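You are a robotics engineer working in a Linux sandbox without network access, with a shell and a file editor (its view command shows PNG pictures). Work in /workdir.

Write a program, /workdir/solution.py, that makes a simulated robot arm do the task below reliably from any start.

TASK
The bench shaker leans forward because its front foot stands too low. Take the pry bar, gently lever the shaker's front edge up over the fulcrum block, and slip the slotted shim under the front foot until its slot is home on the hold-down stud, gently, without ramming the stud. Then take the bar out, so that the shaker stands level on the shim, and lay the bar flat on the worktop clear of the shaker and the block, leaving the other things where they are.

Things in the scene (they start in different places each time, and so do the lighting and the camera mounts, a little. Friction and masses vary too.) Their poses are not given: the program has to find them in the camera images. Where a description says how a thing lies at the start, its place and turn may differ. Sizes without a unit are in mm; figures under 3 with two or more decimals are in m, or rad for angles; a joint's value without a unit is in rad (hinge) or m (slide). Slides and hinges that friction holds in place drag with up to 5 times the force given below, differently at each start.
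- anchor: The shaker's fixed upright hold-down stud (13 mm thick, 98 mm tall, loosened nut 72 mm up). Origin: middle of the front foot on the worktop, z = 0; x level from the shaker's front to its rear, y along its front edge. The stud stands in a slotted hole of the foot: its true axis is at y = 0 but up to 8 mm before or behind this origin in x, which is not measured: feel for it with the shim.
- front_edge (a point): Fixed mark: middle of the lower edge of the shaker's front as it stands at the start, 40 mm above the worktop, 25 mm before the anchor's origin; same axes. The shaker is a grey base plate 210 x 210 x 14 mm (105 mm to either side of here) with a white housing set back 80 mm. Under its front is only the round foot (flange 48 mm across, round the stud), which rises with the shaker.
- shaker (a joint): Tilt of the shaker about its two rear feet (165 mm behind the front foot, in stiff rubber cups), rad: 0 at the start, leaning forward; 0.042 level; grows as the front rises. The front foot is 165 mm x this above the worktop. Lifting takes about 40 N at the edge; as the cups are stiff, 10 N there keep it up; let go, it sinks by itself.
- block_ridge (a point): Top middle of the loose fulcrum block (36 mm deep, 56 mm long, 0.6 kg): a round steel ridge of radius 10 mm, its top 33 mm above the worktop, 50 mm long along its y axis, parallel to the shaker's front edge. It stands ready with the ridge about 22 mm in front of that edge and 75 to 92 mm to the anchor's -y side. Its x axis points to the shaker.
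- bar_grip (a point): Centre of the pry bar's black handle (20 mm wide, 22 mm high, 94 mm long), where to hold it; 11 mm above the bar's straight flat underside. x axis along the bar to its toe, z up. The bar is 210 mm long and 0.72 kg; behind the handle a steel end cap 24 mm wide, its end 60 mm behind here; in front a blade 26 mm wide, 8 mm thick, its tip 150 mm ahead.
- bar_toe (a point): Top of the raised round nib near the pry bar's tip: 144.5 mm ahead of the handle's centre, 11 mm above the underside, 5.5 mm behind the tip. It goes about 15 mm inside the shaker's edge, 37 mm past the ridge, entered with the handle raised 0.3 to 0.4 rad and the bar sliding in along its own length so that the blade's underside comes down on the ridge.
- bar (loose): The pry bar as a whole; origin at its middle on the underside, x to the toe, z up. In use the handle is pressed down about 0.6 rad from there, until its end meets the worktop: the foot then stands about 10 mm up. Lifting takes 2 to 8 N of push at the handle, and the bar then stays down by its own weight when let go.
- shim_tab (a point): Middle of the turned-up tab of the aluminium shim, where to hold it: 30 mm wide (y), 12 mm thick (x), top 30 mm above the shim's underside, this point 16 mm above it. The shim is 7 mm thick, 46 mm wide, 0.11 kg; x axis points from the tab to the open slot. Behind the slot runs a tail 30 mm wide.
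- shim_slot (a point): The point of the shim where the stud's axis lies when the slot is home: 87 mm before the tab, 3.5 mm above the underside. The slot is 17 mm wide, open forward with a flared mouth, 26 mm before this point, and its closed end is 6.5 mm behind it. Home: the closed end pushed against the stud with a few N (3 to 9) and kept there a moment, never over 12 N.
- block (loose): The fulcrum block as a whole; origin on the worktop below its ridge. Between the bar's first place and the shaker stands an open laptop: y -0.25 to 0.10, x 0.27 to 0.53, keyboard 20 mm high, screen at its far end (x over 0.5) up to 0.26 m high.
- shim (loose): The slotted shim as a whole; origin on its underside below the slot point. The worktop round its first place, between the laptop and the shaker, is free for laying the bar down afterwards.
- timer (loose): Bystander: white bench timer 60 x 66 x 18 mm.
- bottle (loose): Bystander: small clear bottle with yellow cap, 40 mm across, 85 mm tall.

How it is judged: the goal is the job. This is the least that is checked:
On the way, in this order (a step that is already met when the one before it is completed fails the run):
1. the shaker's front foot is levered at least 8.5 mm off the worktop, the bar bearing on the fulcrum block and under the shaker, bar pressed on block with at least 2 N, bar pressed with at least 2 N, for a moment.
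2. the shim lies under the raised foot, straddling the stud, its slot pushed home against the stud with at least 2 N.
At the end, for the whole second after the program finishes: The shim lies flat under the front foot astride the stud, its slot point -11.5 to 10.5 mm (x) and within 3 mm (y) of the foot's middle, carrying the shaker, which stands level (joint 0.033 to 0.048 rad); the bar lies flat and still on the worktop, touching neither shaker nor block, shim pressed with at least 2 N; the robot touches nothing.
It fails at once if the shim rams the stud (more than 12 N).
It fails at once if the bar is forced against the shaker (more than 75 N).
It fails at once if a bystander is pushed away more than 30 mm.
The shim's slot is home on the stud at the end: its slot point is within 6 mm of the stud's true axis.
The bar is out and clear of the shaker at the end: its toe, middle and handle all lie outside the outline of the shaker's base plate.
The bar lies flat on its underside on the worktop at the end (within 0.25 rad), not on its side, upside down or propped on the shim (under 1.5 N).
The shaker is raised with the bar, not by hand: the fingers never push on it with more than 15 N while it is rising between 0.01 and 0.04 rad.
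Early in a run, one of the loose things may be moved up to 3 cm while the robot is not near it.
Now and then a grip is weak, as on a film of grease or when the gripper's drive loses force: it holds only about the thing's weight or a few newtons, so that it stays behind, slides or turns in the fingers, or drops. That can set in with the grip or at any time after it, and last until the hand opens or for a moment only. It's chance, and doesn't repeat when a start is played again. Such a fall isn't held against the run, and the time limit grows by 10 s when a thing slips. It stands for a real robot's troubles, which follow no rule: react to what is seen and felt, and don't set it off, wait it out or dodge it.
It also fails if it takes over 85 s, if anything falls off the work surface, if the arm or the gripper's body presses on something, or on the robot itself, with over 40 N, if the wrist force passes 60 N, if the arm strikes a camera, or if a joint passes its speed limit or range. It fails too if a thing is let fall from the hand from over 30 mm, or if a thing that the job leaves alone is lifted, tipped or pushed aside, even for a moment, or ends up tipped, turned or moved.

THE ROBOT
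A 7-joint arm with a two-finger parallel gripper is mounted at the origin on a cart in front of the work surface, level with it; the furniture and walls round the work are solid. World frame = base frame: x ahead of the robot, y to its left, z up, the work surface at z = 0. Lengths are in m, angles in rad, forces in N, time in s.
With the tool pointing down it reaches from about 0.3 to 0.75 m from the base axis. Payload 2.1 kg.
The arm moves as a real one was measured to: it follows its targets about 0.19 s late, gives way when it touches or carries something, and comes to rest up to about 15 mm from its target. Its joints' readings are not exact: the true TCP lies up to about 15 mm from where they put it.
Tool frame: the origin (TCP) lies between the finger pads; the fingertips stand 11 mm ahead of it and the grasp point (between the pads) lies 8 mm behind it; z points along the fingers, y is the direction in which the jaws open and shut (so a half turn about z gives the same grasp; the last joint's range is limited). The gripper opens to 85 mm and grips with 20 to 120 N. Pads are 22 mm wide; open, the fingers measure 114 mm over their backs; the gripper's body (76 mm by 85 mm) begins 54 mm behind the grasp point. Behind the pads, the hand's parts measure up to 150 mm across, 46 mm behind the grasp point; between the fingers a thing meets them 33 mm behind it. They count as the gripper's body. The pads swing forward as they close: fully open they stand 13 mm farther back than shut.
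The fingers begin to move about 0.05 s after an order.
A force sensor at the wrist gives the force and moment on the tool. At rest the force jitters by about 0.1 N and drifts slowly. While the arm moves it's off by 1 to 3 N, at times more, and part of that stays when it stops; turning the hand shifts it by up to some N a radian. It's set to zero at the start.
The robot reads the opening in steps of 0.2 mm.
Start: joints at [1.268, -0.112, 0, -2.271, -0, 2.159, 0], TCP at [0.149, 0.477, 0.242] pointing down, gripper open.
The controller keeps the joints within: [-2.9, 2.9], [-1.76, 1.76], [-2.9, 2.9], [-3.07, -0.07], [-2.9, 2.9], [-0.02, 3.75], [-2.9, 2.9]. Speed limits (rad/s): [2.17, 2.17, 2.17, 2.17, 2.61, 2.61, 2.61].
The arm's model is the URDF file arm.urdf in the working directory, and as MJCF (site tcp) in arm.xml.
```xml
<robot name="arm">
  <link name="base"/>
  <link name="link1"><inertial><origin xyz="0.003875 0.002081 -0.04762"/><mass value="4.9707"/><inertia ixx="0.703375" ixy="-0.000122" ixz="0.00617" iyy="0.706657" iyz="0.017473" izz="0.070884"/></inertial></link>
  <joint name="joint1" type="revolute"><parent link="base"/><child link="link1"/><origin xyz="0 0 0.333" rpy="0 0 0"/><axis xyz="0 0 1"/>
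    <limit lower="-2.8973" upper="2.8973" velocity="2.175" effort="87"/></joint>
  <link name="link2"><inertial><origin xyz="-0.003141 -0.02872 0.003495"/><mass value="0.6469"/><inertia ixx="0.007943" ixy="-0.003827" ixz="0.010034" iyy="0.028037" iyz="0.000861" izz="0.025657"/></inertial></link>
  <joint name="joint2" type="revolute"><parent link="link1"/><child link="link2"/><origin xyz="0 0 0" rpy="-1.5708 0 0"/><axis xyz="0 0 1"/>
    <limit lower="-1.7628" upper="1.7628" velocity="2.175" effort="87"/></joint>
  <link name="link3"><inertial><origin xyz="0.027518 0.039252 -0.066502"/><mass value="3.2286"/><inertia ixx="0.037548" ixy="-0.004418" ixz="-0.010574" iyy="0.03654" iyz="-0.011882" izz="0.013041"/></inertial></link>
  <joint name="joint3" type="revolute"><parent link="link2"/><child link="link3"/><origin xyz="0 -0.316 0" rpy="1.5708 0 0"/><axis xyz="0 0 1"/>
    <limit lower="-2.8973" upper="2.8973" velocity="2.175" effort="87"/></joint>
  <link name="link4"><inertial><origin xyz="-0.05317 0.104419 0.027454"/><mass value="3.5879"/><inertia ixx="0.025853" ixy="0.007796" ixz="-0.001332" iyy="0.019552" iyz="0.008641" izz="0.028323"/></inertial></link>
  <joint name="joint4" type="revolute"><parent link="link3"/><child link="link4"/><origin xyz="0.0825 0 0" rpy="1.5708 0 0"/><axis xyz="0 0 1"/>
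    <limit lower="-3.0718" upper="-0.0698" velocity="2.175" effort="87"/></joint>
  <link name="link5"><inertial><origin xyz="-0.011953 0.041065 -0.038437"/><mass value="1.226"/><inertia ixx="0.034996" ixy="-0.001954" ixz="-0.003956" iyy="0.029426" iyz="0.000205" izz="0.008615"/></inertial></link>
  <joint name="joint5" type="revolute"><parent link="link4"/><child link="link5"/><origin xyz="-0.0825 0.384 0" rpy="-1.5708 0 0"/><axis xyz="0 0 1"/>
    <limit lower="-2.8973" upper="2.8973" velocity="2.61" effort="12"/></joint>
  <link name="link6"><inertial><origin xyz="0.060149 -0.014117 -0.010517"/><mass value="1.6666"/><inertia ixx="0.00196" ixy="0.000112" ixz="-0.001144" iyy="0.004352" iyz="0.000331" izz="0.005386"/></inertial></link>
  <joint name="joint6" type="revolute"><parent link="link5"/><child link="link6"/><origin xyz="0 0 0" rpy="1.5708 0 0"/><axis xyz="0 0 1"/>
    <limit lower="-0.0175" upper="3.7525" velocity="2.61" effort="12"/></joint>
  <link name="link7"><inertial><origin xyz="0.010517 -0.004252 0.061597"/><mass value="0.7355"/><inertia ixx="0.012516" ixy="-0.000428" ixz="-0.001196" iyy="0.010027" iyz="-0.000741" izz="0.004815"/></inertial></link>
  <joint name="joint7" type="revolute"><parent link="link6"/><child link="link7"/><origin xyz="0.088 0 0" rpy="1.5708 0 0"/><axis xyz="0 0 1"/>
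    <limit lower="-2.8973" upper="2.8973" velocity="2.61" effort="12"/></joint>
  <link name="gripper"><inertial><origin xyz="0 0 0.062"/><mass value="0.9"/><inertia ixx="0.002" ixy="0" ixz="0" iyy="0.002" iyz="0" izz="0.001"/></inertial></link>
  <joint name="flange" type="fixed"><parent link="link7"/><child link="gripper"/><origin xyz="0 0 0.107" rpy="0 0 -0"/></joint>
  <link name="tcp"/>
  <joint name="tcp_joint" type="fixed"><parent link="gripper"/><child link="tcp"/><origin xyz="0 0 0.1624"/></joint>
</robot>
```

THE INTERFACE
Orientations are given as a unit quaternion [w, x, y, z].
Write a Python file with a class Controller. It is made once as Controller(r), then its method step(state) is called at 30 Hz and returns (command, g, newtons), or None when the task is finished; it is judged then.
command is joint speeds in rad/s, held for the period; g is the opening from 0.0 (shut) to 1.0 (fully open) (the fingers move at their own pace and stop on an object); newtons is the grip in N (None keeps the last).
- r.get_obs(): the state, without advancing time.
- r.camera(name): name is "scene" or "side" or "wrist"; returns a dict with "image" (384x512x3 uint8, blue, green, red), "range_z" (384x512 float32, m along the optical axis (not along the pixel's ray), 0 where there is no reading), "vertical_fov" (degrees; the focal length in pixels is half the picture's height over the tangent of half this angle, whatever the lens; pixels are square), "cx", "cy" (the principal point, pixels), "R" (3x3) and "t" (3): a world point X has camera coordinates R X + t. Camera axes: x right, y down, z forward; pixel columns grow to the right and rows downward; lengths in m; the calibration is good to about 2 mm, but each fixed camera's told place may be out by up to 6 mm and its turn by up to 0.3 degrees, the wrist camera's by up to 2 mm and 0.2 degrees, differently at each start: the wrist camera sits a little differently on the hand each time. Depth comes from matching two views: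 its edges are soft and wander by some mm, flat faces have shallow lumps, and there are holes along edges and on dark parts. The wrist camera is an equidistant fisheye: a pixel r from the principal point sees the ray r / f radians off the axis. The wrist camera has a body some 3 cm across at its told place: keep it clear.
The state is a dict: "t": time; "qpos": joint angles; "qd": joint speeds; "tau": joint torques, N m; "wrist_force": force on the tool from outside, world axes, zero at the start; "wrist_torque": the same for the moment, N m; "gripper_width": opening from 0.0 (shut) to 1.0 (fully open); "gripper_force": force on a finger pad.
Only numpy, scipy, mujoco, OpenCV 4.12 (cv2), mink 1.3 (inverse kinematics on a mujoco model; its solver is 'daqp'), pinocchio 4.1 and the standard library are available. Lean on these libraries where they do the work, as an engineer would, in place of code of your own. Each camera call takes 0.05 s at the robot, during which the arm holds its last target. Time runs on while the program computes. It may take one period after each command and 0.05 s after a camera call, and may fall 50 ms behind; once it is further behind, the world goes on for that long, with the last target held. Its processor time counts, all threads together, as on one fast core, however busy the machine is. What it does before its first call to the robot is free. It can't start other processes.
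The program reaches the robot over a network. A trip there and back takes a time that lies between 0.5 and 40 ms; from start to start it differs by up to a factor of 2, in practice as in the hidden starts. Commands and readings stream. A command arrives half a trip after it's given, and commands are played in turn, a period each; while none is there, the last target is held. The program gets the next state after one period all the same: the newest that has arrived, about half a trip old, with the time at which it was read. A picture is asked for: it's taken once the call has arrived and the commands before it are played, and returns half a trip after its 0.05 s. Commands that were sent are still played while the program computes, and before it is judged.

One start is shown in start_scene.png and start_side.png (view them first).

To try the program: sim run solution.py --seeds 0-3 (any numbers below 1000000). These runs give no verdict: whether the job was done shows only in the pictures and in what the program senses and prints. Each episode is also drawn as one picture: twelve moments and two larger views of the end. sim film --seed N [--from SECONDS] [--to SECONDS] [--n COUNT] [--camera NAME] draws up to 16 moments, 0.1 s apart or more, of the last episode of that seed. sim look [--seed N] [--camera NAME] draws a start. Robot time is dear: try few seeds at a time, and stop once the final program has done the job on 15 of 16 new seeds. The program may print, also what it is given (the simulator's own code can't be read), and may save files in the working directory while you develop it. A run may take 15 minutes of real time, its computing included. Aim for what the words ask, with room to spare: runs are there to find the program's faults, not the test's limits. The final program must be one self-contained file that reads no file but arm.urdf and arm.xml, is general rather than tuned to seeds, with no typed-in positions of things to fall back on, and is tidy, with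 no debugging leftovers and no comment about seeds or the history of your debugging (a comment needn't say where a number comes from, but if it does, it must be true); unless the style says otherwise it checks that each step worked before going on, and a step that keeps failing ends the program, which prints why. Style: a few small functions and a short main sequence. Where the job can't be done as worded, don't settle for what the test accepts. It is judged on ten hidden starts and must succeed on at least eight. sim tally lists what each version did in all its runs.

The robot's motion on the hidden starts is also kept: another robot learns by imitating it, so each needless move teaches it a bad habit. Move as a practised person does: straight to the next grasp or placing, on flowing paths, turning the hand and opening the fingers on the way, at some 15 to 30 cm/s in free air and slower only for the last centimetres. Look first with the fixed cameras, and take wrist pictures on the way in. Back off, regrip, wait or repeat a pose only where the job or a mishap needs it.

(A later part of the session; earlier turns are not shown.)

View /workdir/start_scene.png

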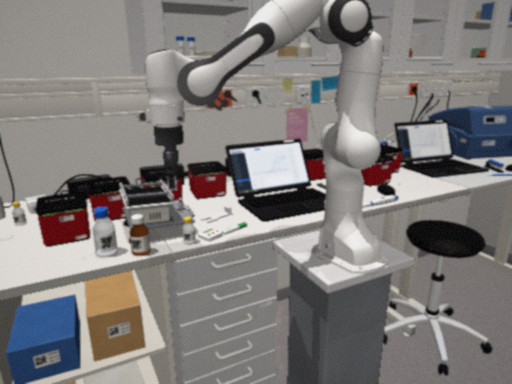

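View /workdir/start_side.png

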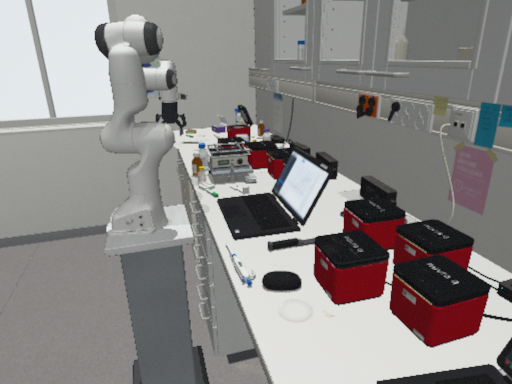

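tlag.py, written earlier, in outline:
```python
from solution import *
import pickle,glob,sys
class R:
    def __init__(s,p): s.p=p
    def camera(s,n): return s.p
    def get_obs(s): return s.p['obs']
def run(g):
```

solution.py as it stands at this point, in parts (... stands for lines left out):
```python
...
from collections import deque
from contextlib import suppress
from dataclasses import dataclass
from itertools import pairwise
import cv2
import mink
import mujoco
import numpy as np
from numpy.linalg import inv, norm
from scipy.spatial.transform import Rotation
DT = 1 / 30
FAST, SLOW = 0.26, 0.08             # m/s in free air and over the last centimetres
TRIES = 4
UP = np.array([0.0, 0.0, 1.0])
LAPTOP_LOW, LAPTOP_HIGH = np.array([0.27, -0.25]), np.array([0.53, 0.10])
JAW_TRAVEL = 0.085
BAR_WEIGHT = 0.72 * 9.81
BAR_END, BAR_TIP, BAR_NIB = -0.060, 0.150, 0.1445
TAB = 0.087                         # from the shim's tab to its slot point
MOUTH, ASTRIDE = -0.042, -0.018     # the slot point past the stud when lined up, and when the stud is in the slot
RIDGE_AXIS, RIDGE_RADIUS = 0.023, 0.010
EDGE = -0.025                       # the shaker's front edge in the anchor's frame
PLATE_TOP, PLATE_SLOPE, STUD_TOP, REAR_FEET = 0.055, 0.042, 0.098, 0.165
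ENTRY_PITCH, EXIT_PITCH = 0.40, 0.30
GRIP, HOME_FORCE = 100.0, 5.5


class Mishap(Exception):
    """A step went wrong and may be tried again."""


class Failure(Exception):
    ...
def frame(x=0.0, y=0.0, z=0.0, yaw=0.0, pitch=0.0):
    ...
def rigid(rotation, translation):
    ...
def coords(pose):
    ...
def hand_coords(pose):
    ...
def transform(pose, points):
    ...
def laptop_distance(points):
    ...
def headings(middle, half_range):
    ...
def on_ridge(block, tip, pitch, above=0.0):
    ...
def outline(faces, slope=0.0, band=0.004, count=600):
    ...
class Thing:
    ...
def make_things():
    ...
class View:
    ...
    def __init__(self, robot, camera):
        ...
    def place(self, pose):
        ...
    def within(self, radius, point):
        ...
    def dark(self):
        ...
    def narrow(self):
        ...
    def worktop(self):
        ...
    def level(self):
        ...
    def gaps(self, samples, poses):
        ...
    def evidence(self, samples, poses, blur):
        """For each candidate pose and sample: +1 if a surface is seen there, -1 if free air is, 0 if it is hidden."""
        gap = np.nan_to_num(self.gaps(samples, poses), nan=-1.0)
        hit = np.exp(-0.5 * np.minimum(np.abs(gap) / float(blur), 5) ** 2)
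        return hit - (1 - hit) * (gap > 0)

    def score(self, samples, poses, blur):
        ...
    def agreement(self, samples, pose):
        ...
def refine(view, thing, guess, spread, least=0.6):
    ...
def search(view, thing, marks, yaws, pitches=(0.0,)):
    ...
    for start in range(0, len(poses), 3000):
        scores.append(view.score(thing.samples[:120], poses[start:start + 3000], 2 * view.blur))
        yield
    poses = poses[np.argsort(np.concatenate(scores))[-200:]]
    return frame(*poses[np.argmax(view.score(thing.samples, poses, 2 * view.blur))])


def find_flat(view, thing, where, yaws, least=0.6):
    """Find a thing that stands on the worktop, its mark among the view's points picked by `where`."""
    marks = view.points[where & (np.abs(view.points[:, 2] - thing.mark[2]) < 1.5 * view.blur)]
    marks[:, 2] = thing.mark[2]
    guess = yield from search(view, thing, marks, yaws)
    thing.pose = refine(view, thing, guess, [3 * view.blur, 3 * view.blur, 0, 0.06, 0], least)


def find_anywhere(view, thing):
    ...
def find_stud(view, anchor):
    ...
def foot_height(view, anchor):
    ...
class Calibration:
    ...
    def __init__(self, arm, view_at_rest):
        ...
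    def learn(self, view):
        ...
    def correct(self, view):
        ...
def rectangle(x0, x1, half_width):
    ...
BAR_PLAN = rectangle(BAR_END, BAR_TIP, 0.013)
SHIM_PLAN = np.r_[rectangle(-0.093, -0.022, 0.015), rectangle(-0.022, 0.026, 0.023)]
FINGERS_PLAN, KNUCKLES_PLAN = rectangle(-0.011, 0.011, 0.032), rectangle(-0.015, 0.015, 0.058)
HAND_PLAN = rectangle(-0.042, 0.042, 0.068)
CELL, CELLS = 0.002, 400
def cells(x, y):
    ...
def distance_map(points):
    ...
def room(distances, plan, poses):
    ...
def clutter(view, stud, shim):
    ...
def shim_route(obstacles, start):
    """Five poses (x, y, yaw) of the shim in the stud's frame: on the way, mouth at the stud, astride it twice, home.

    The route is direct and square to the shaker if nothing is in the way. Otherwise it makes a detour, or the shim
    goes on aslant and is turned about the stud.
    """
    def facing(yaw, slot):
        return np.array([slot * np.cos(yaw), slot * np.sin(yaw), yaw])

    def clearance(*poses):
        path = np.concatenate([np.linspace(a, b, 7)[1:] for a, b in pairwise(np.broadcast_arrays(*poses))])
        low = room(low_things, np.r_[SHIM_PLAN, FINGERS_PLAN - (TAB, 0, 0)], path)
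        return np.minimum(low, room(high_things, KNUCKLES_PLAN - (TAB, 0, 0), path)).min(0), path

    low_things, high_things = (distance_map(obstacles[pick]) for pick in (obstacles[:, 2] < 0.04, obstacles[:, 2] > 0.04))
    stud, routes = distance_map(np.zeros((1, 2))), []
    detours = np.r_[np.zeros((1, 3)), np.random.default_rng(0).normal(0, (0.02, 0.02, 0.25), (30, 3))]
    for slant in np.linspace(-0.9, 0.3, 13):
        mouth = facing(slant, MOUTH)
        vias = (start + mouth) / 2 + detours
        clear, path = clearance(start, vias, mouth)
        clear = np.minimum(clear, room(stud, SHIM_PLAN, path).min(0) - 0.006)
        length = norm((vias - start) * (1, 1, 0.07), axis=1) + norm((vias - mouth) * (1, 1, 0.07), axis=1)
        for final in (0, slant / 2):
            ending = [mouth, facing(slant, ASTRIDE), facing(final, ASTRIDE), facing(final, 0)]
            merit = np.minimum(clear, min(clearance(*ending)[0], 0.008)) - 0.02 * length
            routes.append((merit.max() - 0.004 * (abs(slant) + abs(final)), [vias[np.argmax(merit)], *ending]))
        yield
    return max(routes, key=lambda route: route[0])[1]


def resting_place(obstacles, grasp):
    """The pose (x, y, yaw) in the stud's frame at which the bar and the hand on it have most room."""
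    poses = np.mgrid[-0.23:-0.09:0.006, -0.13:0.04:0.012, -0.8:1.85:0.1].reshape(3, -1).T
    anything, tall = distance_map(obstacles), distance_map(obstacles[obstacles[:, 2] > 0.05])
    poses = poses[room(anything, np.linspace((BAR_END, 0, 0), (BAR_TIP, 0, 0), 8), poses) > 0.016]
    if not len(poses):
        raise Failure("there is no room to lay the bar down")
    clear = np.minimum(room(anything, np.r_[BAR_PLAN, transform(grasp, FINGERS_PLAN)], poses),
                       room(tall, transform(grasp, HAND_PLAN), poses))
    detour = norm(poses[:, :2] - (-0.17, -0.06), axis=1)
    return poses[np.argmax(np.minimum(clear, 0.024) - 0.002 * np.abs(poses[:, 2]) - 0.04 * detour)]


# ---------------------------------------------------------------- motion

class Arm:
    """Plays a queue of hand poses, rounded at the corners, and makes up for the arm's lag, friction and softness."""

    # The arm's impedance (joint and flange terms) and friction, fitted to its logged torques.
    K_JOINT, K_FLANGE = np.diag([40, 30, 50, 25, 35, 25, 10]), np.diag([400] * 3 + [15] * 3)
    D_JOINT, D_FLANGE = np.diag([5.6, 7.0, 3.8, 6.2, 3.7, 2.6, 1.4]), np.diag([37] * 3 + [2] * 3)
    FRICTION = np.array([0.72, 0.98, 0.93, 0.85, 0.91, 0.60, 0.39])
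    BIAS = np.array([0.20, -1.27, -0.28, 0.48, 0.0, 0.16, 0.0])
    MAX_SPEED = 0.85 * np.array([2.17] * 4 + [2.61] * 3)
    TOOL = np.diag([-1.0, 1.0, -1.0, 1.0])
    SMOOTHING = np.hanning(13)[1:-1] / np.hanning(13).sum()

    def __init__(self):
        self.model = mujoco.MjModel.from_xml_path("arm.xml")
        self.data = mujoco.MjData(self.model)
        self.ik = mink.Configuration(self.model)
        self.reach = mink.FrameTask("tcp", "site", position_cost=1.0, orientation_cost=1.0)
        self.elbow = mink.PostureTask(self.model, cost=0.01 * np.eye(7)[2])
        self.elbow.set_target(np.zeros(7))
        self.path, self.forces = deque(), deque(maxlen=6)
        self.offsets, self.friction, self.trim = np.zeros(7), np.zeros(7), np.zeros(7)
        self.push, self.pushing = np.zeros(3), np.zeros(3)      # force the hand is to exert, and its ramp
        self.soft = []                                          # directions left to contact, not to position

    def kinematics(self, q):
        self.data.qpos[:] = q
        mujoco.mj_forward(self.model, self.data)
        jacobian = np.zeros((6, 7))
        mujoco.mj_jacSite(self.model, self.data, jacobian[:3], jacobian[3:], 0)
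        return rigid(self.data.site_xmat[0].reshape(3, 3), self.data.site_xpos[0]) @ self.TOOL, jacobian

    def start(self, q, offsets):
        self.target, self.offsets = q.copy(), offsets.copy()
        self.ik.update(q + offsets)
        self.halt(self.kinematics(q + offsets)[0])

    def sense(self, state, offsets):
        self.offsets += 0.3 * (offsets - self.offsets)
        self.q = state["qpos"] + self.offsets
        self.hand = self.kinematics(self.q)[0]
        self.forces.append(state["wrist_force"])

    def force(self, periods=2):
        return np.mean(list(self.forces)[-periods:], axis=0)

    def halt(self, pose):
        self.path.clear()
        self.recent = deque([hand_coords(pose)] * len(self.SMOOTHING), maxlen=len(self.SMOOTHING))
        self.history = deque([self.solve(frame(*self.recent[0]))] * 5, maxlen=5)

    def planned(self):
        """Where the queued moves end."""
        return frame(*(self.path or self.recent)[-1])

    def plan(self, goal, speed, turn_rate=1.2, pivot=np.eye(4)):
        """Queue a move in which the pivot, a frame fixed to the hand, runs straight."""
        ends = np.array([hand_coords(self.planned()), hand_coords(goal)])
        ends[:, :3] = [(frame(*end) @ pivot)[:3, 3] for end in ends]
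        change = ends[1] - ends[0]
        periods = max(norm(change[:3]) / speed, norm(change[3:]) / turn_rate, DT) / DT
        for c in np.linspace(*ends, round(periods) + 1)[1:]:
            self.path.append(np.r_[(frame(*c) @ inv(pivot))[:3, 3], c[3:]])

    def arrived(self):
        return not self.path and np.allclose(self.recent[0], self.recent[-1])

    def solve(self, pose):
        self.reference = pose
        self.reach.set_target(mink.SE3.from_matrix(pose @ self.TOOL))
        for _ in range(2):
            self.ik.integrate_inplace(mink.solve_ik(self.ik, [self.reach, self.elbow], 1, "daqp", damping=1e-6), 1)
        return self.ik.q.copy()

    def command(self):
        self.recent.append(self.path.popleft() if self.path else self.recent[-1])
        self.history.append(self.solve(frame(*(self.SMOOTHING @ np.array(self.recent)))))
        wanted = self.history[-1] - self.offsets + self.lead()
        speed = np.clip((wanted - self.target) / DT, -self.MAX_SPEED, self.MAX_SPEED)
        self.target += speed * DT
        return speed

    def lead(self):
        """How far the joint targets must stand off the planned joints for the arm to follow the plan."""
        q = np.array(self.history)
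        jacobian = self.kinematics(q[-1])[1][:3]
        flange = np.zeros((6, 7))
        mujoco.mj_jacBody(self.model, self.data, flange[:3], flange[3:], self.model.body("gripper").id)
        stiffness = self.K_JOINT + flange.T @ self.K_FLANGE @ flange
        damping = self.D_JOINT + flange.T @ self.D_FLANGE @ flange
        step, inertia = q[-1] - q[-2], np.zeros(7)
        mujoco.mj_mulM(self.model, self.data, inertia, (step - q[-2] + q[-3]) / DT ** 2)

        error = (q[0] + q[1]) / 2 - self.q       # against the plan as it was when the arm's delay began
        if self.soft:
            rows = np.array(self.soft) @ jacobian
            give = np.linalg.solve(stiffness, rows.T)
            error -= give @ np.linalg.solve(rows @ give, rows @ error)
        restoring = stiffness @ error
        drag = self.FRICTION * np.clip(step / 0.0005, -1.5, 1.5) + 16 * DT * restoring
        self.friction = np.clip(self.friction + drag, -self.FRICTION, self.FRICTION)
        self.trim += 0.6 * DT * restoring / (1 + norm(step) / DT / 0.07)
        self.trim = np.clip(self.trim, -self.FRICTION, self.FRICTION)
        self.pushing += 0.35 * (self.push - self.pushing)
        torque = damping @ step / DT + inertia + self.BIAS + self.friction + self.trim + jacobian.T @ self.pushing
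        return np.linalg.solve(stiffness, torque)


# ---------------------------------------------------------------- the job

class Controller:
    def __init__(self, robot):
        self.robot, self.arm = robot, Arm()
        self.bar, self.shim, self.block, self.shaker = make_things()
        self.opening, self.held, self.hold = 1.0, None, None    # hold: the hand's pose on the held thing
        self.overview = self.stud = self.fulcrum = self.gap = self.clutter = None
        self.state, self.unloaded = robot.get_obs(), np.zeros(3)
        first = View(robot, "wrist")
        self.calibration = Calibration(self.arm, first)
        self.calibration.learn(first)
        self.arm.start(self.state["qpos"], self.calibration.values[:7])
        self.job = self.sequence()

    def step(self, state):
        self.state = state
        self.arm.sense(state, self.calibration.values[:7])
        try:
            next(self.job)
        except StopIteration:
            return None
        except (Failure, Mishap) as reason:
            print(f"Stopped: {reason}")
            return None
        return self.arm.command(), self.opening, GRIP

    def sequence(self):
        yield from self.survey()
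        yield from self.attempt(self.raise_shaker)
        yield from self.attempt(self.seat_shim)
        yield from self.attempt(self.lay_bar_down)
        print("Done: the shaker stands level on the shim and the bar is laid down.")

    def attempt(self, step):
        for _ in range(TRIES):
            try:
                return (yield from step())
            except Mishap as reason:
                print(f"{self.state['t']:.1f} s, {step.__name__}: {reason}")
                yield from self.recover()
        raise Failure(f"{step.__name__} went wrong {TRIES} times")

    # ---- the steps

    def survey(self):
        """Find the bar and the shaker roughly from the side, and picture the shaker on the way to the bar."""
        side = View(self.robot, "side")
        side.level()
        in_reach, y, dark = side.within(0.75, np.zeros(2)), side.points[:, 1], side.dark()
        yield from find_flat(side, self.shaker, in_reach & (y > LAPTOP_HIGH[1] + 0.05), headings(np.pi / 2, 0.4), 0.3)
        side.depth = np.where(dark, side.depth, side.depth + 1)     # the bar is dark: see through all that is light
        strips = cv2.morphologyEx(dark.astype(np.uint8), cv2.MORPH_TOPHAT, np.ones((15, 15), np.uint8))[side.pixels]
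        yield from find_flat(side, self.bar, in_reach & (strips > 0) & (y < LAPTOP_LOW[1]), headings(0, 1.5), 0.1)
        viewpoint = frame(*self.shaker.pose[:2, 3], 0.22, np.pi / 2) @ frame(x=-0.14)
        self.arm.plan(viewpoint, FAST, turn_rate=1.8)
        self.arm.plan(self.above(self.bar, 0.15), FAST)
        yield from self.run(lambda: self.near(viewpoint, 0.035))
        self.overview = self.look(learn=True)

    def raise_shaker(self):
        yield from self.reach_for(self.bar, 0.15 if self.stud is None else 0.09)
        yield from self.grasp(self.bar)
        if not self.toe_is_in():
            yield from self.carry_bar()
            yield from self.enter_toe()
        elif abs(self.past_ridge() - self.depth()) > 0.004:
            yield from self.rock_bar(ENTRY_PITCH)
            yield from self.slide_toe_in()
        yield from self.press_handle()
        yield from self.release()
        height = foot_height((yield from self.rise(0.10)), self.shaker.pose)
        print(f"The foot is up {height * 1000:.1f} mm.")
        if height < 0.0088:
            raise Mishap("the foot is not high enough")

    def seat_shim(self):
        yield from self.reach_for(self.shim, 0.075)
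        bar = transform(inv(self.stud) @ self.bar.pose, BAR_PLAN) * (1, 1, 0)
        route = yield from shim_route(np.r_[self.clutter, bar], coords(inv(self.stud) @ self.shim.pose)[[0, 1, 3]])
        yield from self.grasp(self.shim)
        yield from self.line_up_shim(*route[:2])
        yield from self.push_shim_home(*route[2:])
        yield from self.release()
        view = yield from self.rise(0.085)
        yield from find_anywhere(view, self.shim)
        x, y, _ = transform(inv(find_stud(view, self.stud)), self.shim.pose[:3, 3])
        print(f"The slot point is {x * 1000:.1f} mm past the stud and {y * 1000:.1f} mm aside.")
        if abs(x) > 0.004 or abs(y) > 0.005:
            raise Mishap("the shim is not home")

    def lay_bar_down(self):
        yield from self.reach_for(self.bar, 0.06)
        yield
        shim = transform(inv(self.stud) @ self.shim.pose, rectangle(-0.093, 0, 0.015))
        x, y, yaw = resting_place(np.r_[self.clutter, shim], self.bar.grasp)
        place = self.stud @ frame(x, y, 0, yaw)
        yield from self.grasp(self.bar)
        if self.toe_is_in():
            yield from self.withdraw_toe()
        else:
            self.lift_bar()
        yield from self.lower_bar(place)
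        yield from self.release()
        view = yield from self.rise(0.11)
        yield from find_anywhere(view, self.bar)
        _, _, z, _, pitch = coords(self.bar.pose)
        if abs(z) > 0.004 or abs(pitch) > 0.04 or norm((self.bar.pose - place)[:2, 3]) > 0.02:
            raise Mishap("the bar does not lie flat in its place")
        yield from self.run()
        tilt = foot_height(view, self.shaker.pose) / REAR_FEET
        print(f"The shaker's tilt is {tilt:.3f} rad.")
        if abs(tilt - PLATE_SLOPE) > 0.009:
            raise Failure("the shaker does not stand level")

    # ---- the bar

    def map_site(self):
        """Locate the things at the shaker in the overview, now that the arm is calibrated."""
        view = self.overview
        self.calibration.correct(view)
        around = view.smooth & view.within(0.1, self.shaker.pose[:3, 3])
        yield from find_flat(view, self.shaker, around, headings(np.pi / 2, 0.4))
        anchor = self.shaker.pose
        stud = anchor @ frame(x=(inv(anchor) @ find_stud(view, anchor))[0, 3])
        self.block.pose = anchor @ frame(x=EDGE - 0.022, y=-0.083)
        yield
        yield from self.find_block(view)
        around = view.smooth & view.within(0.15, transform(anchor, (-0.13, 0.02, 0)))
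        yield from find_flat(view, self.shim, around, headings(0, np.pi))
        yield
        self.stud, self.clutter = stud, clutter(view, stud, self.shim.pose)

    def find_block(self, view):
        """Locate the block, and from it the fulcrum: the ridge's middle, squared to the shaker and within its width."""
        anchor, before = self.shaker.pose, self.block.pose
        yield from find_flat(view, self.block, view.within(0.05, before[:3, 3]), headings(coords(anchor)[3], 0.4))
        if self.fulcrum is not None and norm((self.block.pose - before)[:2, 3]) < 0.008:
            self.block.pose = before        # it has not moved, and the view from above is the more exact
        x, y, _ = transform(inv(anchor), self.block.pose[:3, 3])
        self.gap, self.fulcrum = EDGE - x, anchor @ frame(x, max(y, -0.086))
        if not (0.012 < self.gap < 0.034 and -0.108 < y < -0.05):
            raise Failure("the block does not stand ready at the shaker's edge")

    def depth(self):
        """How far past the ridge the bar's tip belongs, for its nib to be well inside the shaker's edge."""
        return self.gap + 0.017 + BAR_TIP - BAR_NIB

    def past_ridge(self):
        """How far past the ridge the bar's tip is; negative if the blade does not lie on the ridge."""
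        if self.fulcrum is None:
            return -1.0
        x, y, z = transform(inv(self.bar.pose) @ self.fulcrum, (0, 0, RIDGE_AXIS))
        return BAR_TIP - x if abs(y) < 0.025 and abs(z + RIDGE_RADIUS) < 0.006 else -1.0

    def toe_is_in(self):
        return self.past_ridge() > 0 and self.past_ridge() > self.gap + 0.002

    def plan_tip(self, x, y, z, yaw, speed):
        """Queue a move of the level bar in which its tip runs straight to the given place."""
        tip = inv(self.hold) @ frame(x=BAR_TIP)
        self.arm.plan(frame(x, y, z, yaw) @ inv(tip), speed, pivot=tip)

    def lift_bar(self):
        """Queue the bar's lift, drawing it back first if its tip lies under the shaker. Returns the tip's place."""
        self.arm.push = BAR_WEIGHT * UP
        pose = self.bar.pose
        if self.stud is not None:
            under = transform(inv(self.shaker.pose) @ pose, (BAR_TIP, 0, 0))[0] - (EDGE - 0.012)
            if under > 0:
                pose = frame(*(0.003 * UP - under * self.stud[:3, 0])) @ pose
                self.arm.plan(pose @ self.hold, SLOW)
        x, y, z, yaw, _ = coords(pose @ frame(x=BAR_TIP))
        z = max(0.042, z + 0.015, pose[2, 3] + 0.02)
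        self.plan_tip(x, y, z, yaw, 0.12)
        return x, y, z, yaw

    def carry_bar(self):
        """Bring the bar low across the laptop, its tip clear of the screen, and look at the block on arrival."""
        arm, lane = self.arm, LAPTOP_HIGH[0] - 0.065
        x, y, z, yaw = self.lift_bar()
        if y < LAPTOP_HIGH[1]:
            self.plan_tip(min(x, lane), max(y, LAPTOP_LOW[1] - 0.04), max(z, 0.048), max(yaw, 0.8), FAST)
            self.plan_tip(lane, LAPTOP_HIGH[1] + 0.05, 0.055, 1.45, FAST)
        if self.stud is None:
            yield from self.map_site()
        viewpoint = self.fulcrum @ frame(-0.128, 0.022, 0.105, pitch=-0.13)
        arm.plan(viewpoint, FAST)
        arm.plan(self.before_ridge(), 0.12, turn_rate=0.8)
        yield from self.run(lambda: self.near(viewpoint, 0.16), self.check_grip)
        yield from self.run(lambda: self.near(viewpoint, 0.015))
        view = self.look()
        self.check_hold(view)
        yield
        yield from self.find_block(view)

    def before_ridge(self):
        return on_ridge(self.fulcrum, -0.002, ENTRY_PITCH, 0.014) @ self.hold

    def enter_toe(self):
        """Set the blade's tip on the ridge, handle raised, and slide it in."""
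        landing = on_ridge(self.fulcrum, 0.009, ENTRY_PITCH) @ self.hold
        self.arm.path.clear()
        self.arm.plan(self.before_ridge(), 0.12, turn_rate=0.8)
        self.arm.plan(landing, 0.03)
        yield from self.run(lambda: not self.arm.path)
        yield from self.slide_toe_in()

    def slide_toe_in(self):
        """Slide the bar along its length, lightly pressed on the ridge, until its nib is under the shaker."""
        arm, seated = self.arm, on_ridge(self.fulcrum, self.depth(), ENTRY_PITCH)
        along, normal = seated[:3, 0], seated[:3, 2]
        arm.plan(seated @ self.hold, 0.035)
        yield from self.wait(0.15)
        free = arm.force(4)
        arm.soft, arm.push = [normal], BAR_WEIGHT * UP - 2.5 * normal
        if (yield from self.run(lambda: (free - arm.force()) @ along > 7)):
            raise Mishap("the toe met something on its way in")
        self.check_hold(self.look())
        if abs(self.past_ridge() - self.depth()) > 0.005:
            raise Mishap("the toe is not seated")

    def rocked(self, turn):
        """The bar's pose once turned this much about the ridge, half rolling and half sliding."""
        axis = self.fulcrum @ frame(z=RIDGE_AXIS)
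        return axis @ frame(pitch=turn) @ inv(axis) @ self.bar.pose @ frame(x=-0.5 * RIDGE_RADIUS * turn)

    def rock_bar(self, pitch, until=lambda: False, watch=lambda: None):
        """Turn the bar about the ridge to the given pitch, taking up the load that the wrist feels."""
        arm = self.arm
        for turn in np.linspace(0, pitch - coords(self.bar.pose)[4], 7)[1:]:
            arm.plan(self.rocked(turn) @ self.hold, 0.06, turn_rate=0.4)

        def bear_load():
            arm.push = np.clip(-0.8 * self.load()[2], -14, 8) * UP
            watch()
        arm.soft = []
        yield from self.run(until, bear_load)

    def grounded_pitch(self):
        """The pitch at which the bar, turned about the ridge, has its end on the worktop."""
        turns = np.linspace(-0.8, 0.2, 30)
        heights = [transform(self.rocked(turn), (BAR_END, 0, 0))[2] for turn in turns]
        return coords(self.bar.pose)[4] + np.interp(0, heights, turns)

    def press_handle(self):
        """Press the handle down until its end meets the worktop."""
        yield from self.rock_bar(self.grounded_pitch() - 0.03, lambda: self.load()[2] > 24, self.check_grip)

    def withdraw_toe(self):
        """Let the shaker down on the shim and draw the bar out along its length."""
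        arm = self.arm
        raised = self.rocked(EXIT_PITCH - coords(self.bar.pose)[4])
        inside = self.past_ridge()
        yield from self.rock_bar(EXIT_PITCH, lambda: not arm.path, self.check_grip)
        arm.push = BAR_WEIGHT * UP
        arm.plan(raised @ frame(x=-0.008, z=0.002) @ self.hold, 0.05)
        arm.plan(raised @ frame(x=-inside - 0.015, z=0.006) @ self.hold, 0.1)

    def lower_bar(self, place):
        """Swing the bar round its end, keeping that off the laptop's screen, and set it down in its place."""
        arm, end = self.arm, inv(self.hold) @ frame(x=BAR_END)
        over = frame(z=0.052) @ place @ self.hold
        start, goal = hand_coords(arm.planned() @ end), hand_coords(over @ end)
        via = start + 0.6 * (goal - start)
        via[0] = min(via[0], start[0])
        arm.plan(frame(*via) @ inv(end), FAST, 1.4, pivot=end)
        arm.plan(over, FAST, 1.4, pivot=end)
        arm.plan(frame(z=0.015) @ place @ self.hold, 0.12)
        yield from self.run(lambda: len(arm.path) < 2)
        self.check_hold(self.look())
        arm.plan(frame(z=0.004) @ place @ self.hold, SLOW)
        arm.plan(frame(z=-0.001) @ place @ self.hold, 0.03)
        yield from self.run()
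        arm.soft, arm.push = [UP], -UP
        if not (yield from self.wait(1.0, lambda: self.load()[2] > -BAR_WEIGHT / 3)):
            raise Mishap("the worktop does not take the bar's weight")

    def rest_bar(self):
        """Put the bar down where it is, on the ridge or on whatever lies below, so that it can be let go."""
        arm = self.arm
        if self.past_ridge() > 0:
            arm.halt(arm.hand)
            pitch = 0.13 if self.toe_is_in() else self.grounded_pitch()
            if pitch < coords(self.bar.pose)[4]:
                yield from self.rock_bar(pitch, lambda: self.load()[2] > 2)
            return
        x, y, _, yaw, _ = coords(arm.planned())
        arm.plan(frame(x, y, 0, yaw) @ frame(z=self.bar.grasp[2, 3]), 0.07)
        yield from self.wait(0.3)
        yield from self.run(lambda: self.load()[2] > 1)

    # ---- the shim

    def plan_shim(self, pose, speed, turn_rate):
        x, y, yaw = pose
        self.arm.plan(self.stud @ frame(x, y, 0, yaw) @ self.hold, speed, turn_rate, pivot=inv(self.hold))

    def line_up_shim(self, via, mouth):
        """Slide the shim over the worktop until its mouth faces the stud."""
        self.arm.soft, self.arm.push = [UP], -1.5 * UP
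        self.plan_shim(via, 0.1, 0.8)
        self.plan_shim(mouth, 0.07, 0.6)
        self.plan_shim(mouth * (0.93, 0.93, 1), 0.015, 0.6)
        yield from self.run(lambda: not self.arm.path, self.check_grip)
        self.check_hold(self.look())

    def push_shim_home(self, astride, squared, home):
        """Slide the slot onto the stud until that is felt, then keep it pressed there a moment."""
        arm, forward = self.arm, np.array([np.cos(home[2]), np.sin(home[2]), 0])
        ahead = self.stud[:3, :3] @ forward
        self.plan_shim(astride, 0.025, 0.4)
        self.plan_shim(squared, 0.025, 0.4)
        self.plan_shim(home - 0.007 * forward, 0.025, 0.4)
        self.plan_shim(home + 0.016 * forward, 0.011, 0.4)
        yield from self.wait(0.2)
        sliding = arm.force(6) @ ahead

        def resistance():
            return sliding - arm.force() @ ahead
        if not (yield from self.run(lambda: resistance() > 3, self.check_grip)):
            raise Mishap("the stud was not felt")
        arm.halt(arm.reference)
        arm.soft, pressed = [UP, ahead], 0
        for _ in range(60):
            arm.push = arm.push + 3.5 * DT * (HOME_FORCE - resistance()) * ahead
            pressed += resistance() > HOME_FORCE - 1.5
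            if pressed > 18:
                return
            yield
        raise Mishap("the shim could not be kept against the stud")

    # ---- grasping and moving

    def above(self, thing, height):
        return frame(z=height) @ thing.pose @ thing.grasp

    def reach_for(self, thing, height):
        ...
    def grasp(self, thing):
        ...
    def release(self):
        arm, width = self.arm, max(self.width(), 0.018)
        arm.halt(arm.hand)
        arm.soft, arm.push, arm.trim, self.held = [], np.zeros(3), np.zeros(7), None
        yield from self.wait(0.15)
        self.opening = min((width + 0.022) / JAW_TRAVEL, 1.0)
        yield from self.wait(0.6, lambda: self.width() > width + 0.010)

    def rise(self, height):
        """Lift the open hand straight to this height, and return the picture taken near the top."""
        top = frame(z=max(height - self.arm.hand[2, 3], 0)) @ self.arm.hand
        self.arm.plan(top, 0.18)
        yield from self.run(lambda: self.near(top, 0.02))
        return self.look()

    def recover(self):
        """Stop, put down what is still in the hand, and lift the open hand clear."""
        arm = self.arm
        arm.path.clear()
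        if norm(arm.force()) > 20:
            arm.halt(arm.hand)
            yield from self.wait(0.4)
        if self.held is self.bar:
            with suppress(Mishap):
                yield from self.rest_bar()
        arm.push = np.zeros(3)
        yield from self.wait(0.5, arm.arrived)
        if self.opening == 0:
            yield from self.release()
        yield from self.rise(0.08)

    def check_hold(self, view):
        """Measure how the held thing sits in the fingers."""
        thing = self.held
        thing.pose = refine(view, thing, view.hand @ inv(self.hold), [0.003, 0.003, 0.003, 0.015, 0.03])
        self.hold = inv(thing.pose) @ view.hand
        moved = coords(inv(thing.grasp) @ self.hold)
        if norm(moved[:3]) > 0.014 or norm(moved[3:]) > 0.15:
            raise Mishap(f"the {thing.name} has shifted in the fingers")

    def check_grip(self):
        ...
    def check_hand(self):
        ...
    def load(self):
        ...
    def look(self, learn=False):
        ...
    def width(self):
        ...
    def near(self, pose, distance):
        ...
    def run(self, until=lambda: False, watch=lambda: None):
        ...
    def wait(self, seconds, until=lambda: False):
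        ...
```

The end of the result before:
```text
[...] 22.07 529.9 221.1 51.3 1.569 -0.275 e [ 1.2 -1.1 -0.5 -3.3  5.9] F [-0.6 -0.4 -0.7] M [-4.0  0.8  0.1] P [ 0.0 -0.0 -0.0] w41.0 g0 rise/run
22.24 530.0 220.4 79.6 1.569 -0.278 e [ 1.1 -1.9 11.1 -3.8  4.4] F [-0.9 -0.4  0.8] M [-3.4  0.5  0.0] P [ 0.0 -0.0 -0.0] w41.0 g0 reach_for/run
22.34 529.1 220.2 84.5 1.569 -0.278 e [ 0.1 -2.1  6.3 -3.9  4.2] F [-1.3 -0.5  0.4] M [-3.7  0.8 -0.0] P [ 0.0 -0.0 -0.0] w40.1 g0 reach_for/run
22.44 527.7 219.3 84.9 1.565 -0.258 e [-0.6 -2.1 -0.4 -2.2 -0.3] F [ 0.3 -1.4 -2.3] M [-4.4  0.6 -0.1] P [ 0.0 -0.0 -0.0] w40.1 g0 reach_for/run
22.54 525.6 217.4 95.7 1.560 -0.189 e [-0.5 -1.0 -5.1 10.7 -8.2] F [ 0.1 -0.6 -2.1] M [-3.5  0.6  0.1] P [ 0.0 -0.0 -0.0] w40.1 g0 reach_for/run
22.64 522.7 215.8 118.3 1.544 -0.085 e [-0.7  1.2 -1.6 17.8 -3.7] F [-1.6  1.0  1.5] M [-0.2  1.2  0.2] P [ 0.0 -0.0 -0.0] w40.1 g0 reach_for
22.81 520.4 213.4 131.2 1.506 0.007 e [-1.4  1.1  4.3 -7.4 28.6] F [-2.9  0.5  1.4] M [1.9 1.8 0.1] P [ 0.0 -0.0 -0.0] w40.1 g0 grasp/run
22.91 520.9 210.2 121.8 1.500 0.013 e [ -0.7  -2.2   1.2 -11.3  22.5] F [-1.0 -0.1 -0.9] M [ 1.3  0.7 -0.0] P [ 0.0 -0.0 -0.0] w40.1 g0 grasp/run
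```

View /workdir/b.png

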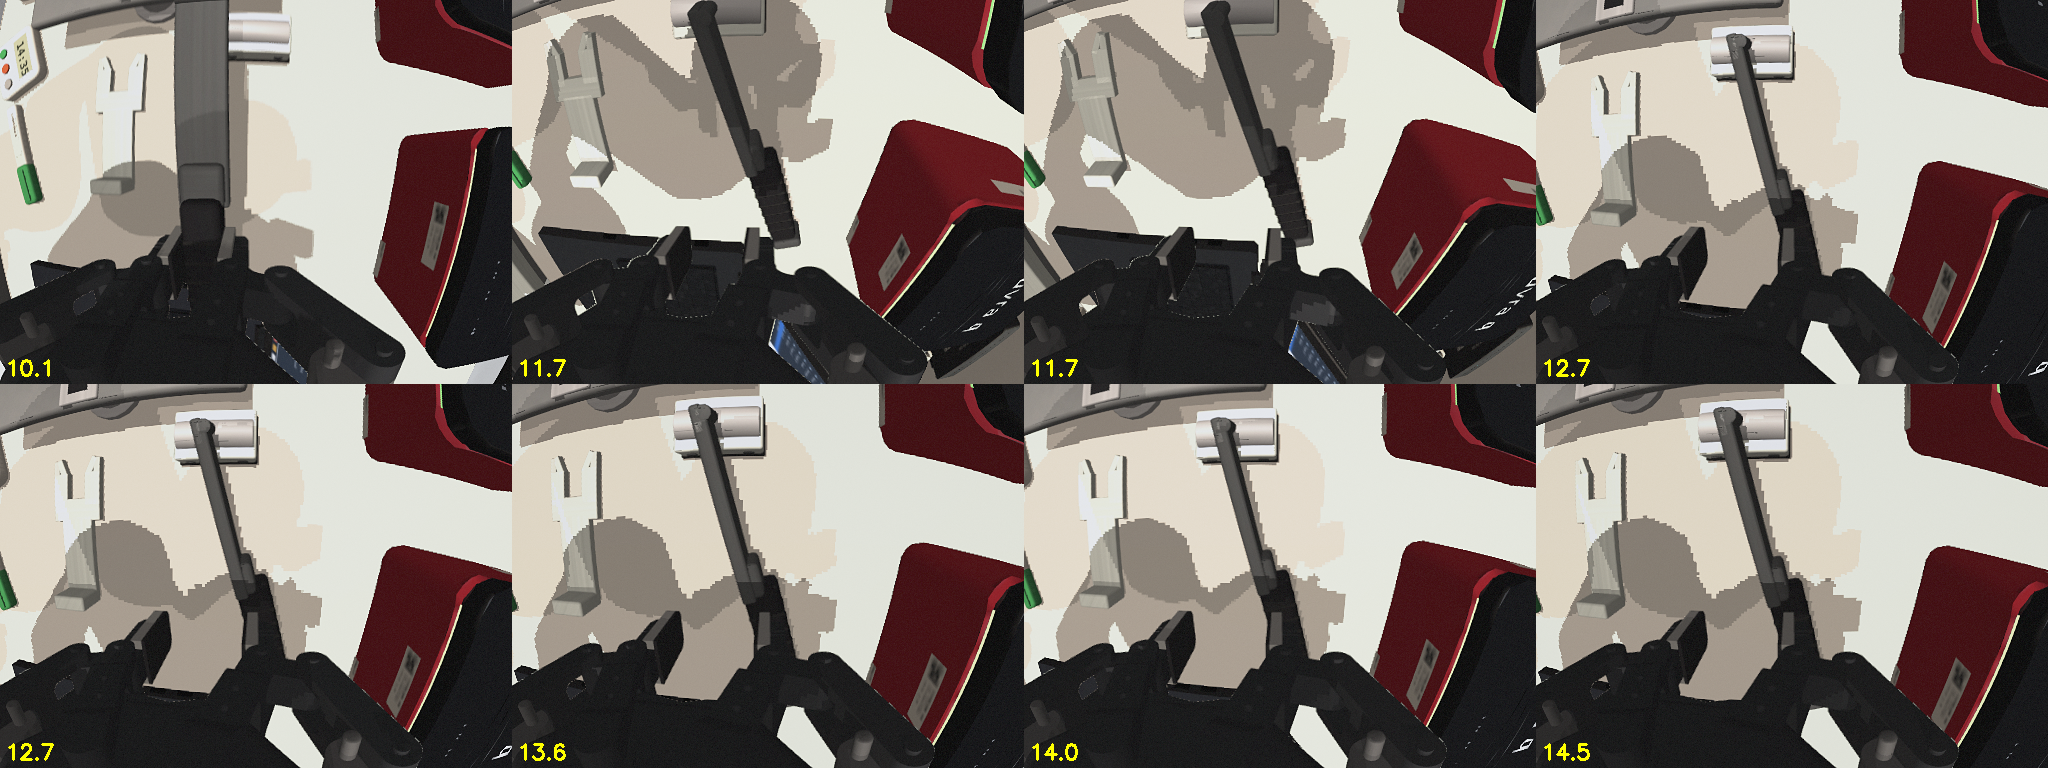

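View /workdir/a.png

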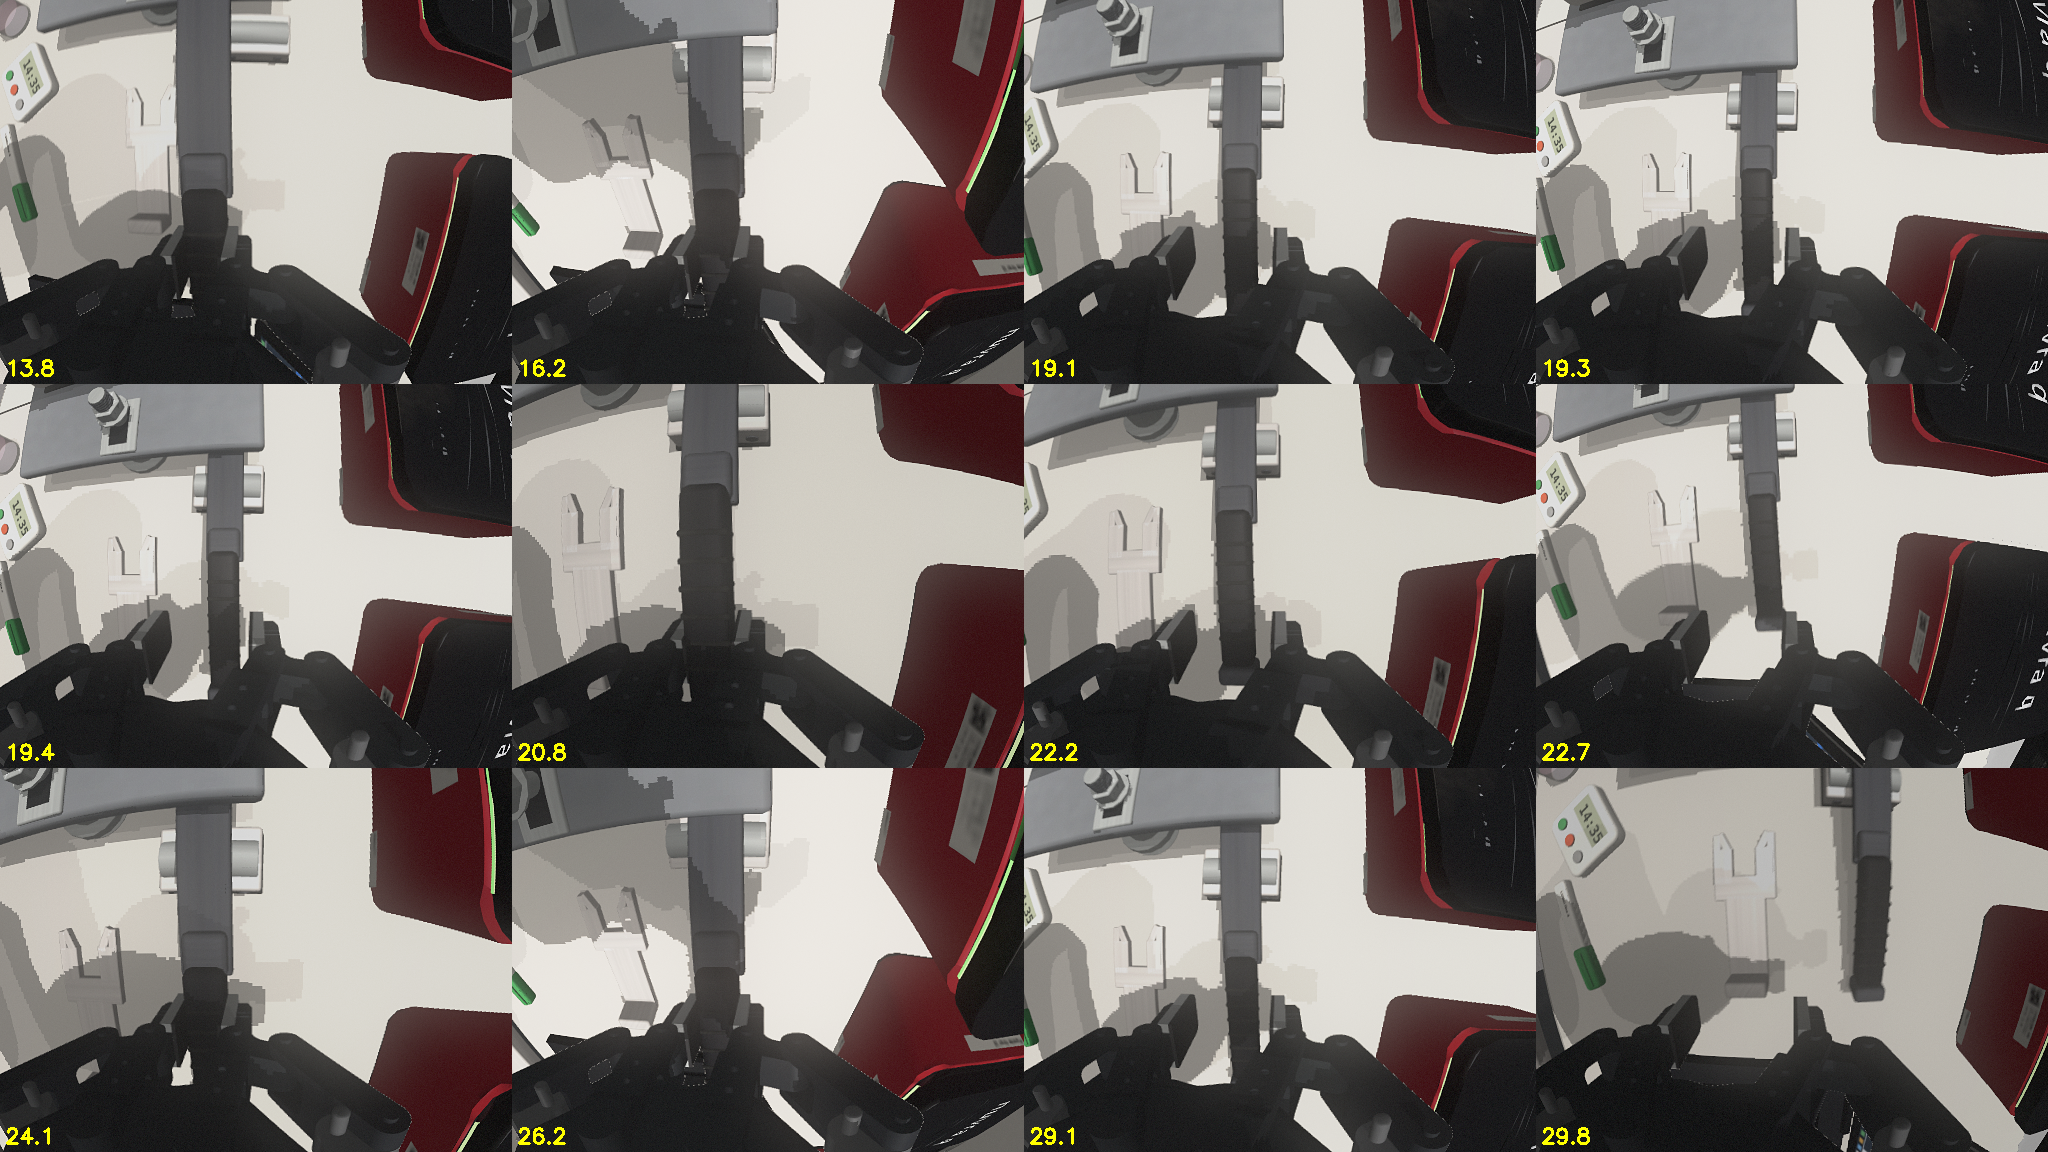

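```bash
cd /workdir; python - <<'E'
s=open('solution.py').read()
def rep(a,b,n=1):
    global s
    assert s.count(a)>=1,a
    s=s.replace(a,b)
rep('''if it is hidden."""
''','''if it is hidden.

        A top face cannot lie just beneath the seen surface, so that counts against the pose too.
        """
''')
rep("        return hit - (1 - hit) * (gap > 0)\n","        return hit - (1 - hit) * (gap > np.where(samples[:, 3] > 0, -0.022, 0))\n")
a=s.index("    def rise(self");b=s.index("    def check_hold(")
s=s[:a]+'''    def rise(self, height):
        """Lift the open hand straight up until it is nearly at this height."""
        top = frame(z=max(height - self.arm.hand[2, 3], 0)) @ self.arm.hand
        self.arm.plan(top, 0.18)
        yield from self.run(lambda: self.near(top, 0.02))

    def recover(self):
        """Stop, put down what is still in the hand, and lift the open hand clear."""
        arm = self.arm
        arm.path.clear()
        if norm(arm.force()) > 20:
            arm.halt(arm.hand)
            yield from self.wait(0.4)
        if self.held is self.bar:
            with suppress(Mishap):
                yield from self.rest_bar()
            arm.halt(arm.reference)
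            yield from self.wait(0.15)
        if self.opening == 0:
            arm.push = np.zeros(3)
            yield from self.wait(0.4, arm.arrived)
            yield from self.release()
        with suppress(Mishap):
            yield from self.rise(0.08)

'''+s[b:]
rep("        height = foot_height((yield from self.rise(0.10)), self.shaker.pose)","        yield from self.rise(0.10)\n        height = foot_height(self.look(), self.shaker.pose)")
rep("        view = yield from self.rise(0.085)\n","        yield from self.rise(0.085)\n        view = self.look()\n")
rep("        view = yield from self.rise(0.11)\n","        yield from self.rise(0.11)\n        view = self.look()\n")
rep("if abs(x) > 0.004 or abs(y) > 0.005:","if not (-0.003 < x < 0.007 and abs(y) < 0.006):")
a=s.index("        arm.halt(arm.reference)\n        arm.soft, pressed");b=s.index("    # ---- grasping")
s=s[:a]+'''        arm.halt(arm.reference)
        arm.soft, contact, extra, pressed = [UP, ahead], arm.hand, 0.0, 0
        for _ in range(75):
            extra = np.clip(extra + 3.5 * DT * (HOME_FORCE - resistance()), -3, 7)
            arm.push = extra * ahead - SLIDING_PRESSURE * UP
            pressed += resistance() > HOME_FORCE - 1.5
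            if pressed > 18:
                return
            if not self.near(contact, 0.005):
                break
            self.check_grip()
            yield
        raise Mishap("the shim could not be kept against the stud")

'''+s[b:]
rep("[UP], -1.5 * UP","[UP], -SLIDING_PRESSURE * UP")
rep("GRIP, HOME_FORCE = 100.0, 5.5","GRIP, HOME_FORCE, SLIDING_PRESSURE = 100.0, 5.5, 1.5    # N")
rep('''    low_things, high_things = (distance_map(obstacles[pick]) for pick in (obstacles[:, 2] < 0.04, obstacles[:, 2] > 0.04))
''','''    ahead, aside, _ = inv(frame(*start[:2], 0, start[2]))[:3, 3]
    if -0.005 < ahead < -MOUTH and abs(aside) < 0.008:      # the stud is in the slot or its mouth already
        slot = -max(ahead, 0.01)
        astride = max(slot, ASTRIDE)
        return [start, facing(start[2], slot), facing(start[2], astride), facing(0, astride), facing(0, 0)]
    low = obstacles[:, 2] < 0.04
    low_things, high_things = distance_map(obstacles[low]), distance_map(obstacles[~low])
''')
rep('''        low = room(low_things, np.r_[SHIM_PLAN, FINGERS_PLAN - (TAB, 0, 0)], path)
        return np.minimum(low, room(high_things, KNUCKLES_PLAN - (TAB, 0, 0), path)).min(0), path
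''','''        return np.minimum(room(low_things, np.r_[SHIM_PLAN, FINGERS_PLAN - (TAB, 0, 0)], path),
                          room(high_things, KNUCKLES_PLAN - (TAB, 0, 0), path)).min(0), path
''')
rep("[:2, 3]) < 0.008:\n            self.block","[:2, 3]) < 0.0065:\n            self.block")
rep("def find_flat(view, thing, where, yaws, least=0.6)","def find_flat(view, thing, where, yaws, least=0.45)")
open('solution.py','w').write(s)
E
python tside.py | head -18 | cut -c1-75; cat > tall.py <<'E'
from tlag import *
np.set_printoptions(precision=3)
def load(k):
    log,pics,x=pickle.load(open(glob.glob('d/run*%s*'%k)[0],'rb'));c=Calibration(arm,View(R(pics[0]),'wrist'))
    for i in(0,2,3,4): v=View(R(pics[i]),'wrist');c.correct(v);c.learn(v)
    def view(t):
        v=View(R(min(pics,key=lambda p:abs(p['obs']['t']-t))),'wrist');c.correct(v);return v
    return view,x
if __name__=='__main__':
  view,x=load('672445')
  for t in(19.1,19.4,22.7):
    v=view(t);bar.pose=frame(.528,.23,.012,1.59,-.2);print(run(find_anywhere(v,bar)),coords(bar.pose),v.agreement(bar.samples,bar.pose))
  for k in('508527','502217','513461','631821'):
    view,x=load(k);v=view(2);o=[]
    for th in(shaker,block,shim):
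        run(find_flat(v,th,v.smooth&v.within(.15,np.array([.43,.3])),headings(1.57,.9),-1));o+=[coords(th.pose)[[0,1,3]],round(v.agreement(th.samples,th.pose),2)]
    print(*o)
E
python tall.py
```

```text
[0.442 0.372 1.658] 0.59 [ 0.366 -0.418  0.229] 0.70 
[0.463 0.402 1.642] 0.64 [ 0.385 -0.362  0.283] 0.68 
[0.424 0.387 1.378] 0.60 [ 0.423 -0.372  0.359] 0.73 
[0.417 0.341 1.356] 0.58 [ 0.417 -0.416  0.345] 0.48 
[0.430 0.355 1.471] 0.70 [ 0.409 -0.338  0.284] 0.62 
[0.441 0.389 1.416] 0.68 [ 0.410 -0.337 -0.014] 0.37 
[0.423 0.387 1.390] 0.61 [ 0.370 -0.440  0.345] 0.47 
[0.446 0.328 1.595] 0.60 [ 0.434 -0.382  0.546] 0.65 
[0.430 0.375 1.442] 0.60 [ 0.394 -0.355  0.199] 0.58 
[0.434 0.348 1.616] 0.65 [ 0.368 -0.367 -0.009] 0.69 
[0.463 0.402 1.642] 0.64 [ 0.385 -0.362  0.283] 0.68 [ 0.370 -0.378  0.319]
[0.442 0.372 1.658] 0.59 [ 0.366 -0.418  0.229] 0.70 [ 0.345 -0.411  0.278]
[0.424 0.387 1.378] 0.60 [ 0.423 -0.372  0.359] 0.73 [ 0.416 -0.374  0.328]
[0.424 0.372 1.562] 0.62 [ 0.382 -0.368  0.006] 0.66 [ 0.375 -0.342 -0.020]
[0.424 0.372 1.562] 0.62 [ 0.382 -0.368  0.006] 0.66 [ 0.377 -0.342 -0.015]
[0.423 0.337 1.566] 0.67 [ 0.404 -0.406  0.240] 0.74 [ 0.398 -0.401  0.267]
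[0.436 0.403 1.571] 0.64 [ 0.377 -0.364  0.290] 0.69 [ 0.357 -0.372  0.299]
[0.451 0.387 1.660] 0.70 [ 0.379 -0.429  0.186] 0.64 [ 0.352 -0.436  0.122]
False [ 0.528  0.230  0.012  1.590 -0.200] -0.117100775
False [ 0.528  0.230  0.012  1.590 -0.200] -0.14357011
True [ 0.528  0.245  0.023  1.589 -0.089] 0.8276321
[0.426 0.345 1.588] 0.79 [0.509 0.303 1.591] 0.82 [0.306 0.373 1.941] 0.85
[0.439 0.403 1.555] 0.86 [0.513 0.358 1.563] 0.8 [0.355 0.276 1.961] 0.95
[0.420 0.382 1.534] 0.8 [0.506 0.335 1.571] 0.83 [0.364 0.275 1.825] 0.94
[0.427 0.352 1.548] 0.79 [0.502 0.304 1.526] 0.82 [0.392 0.258 1.653] 0.96
```

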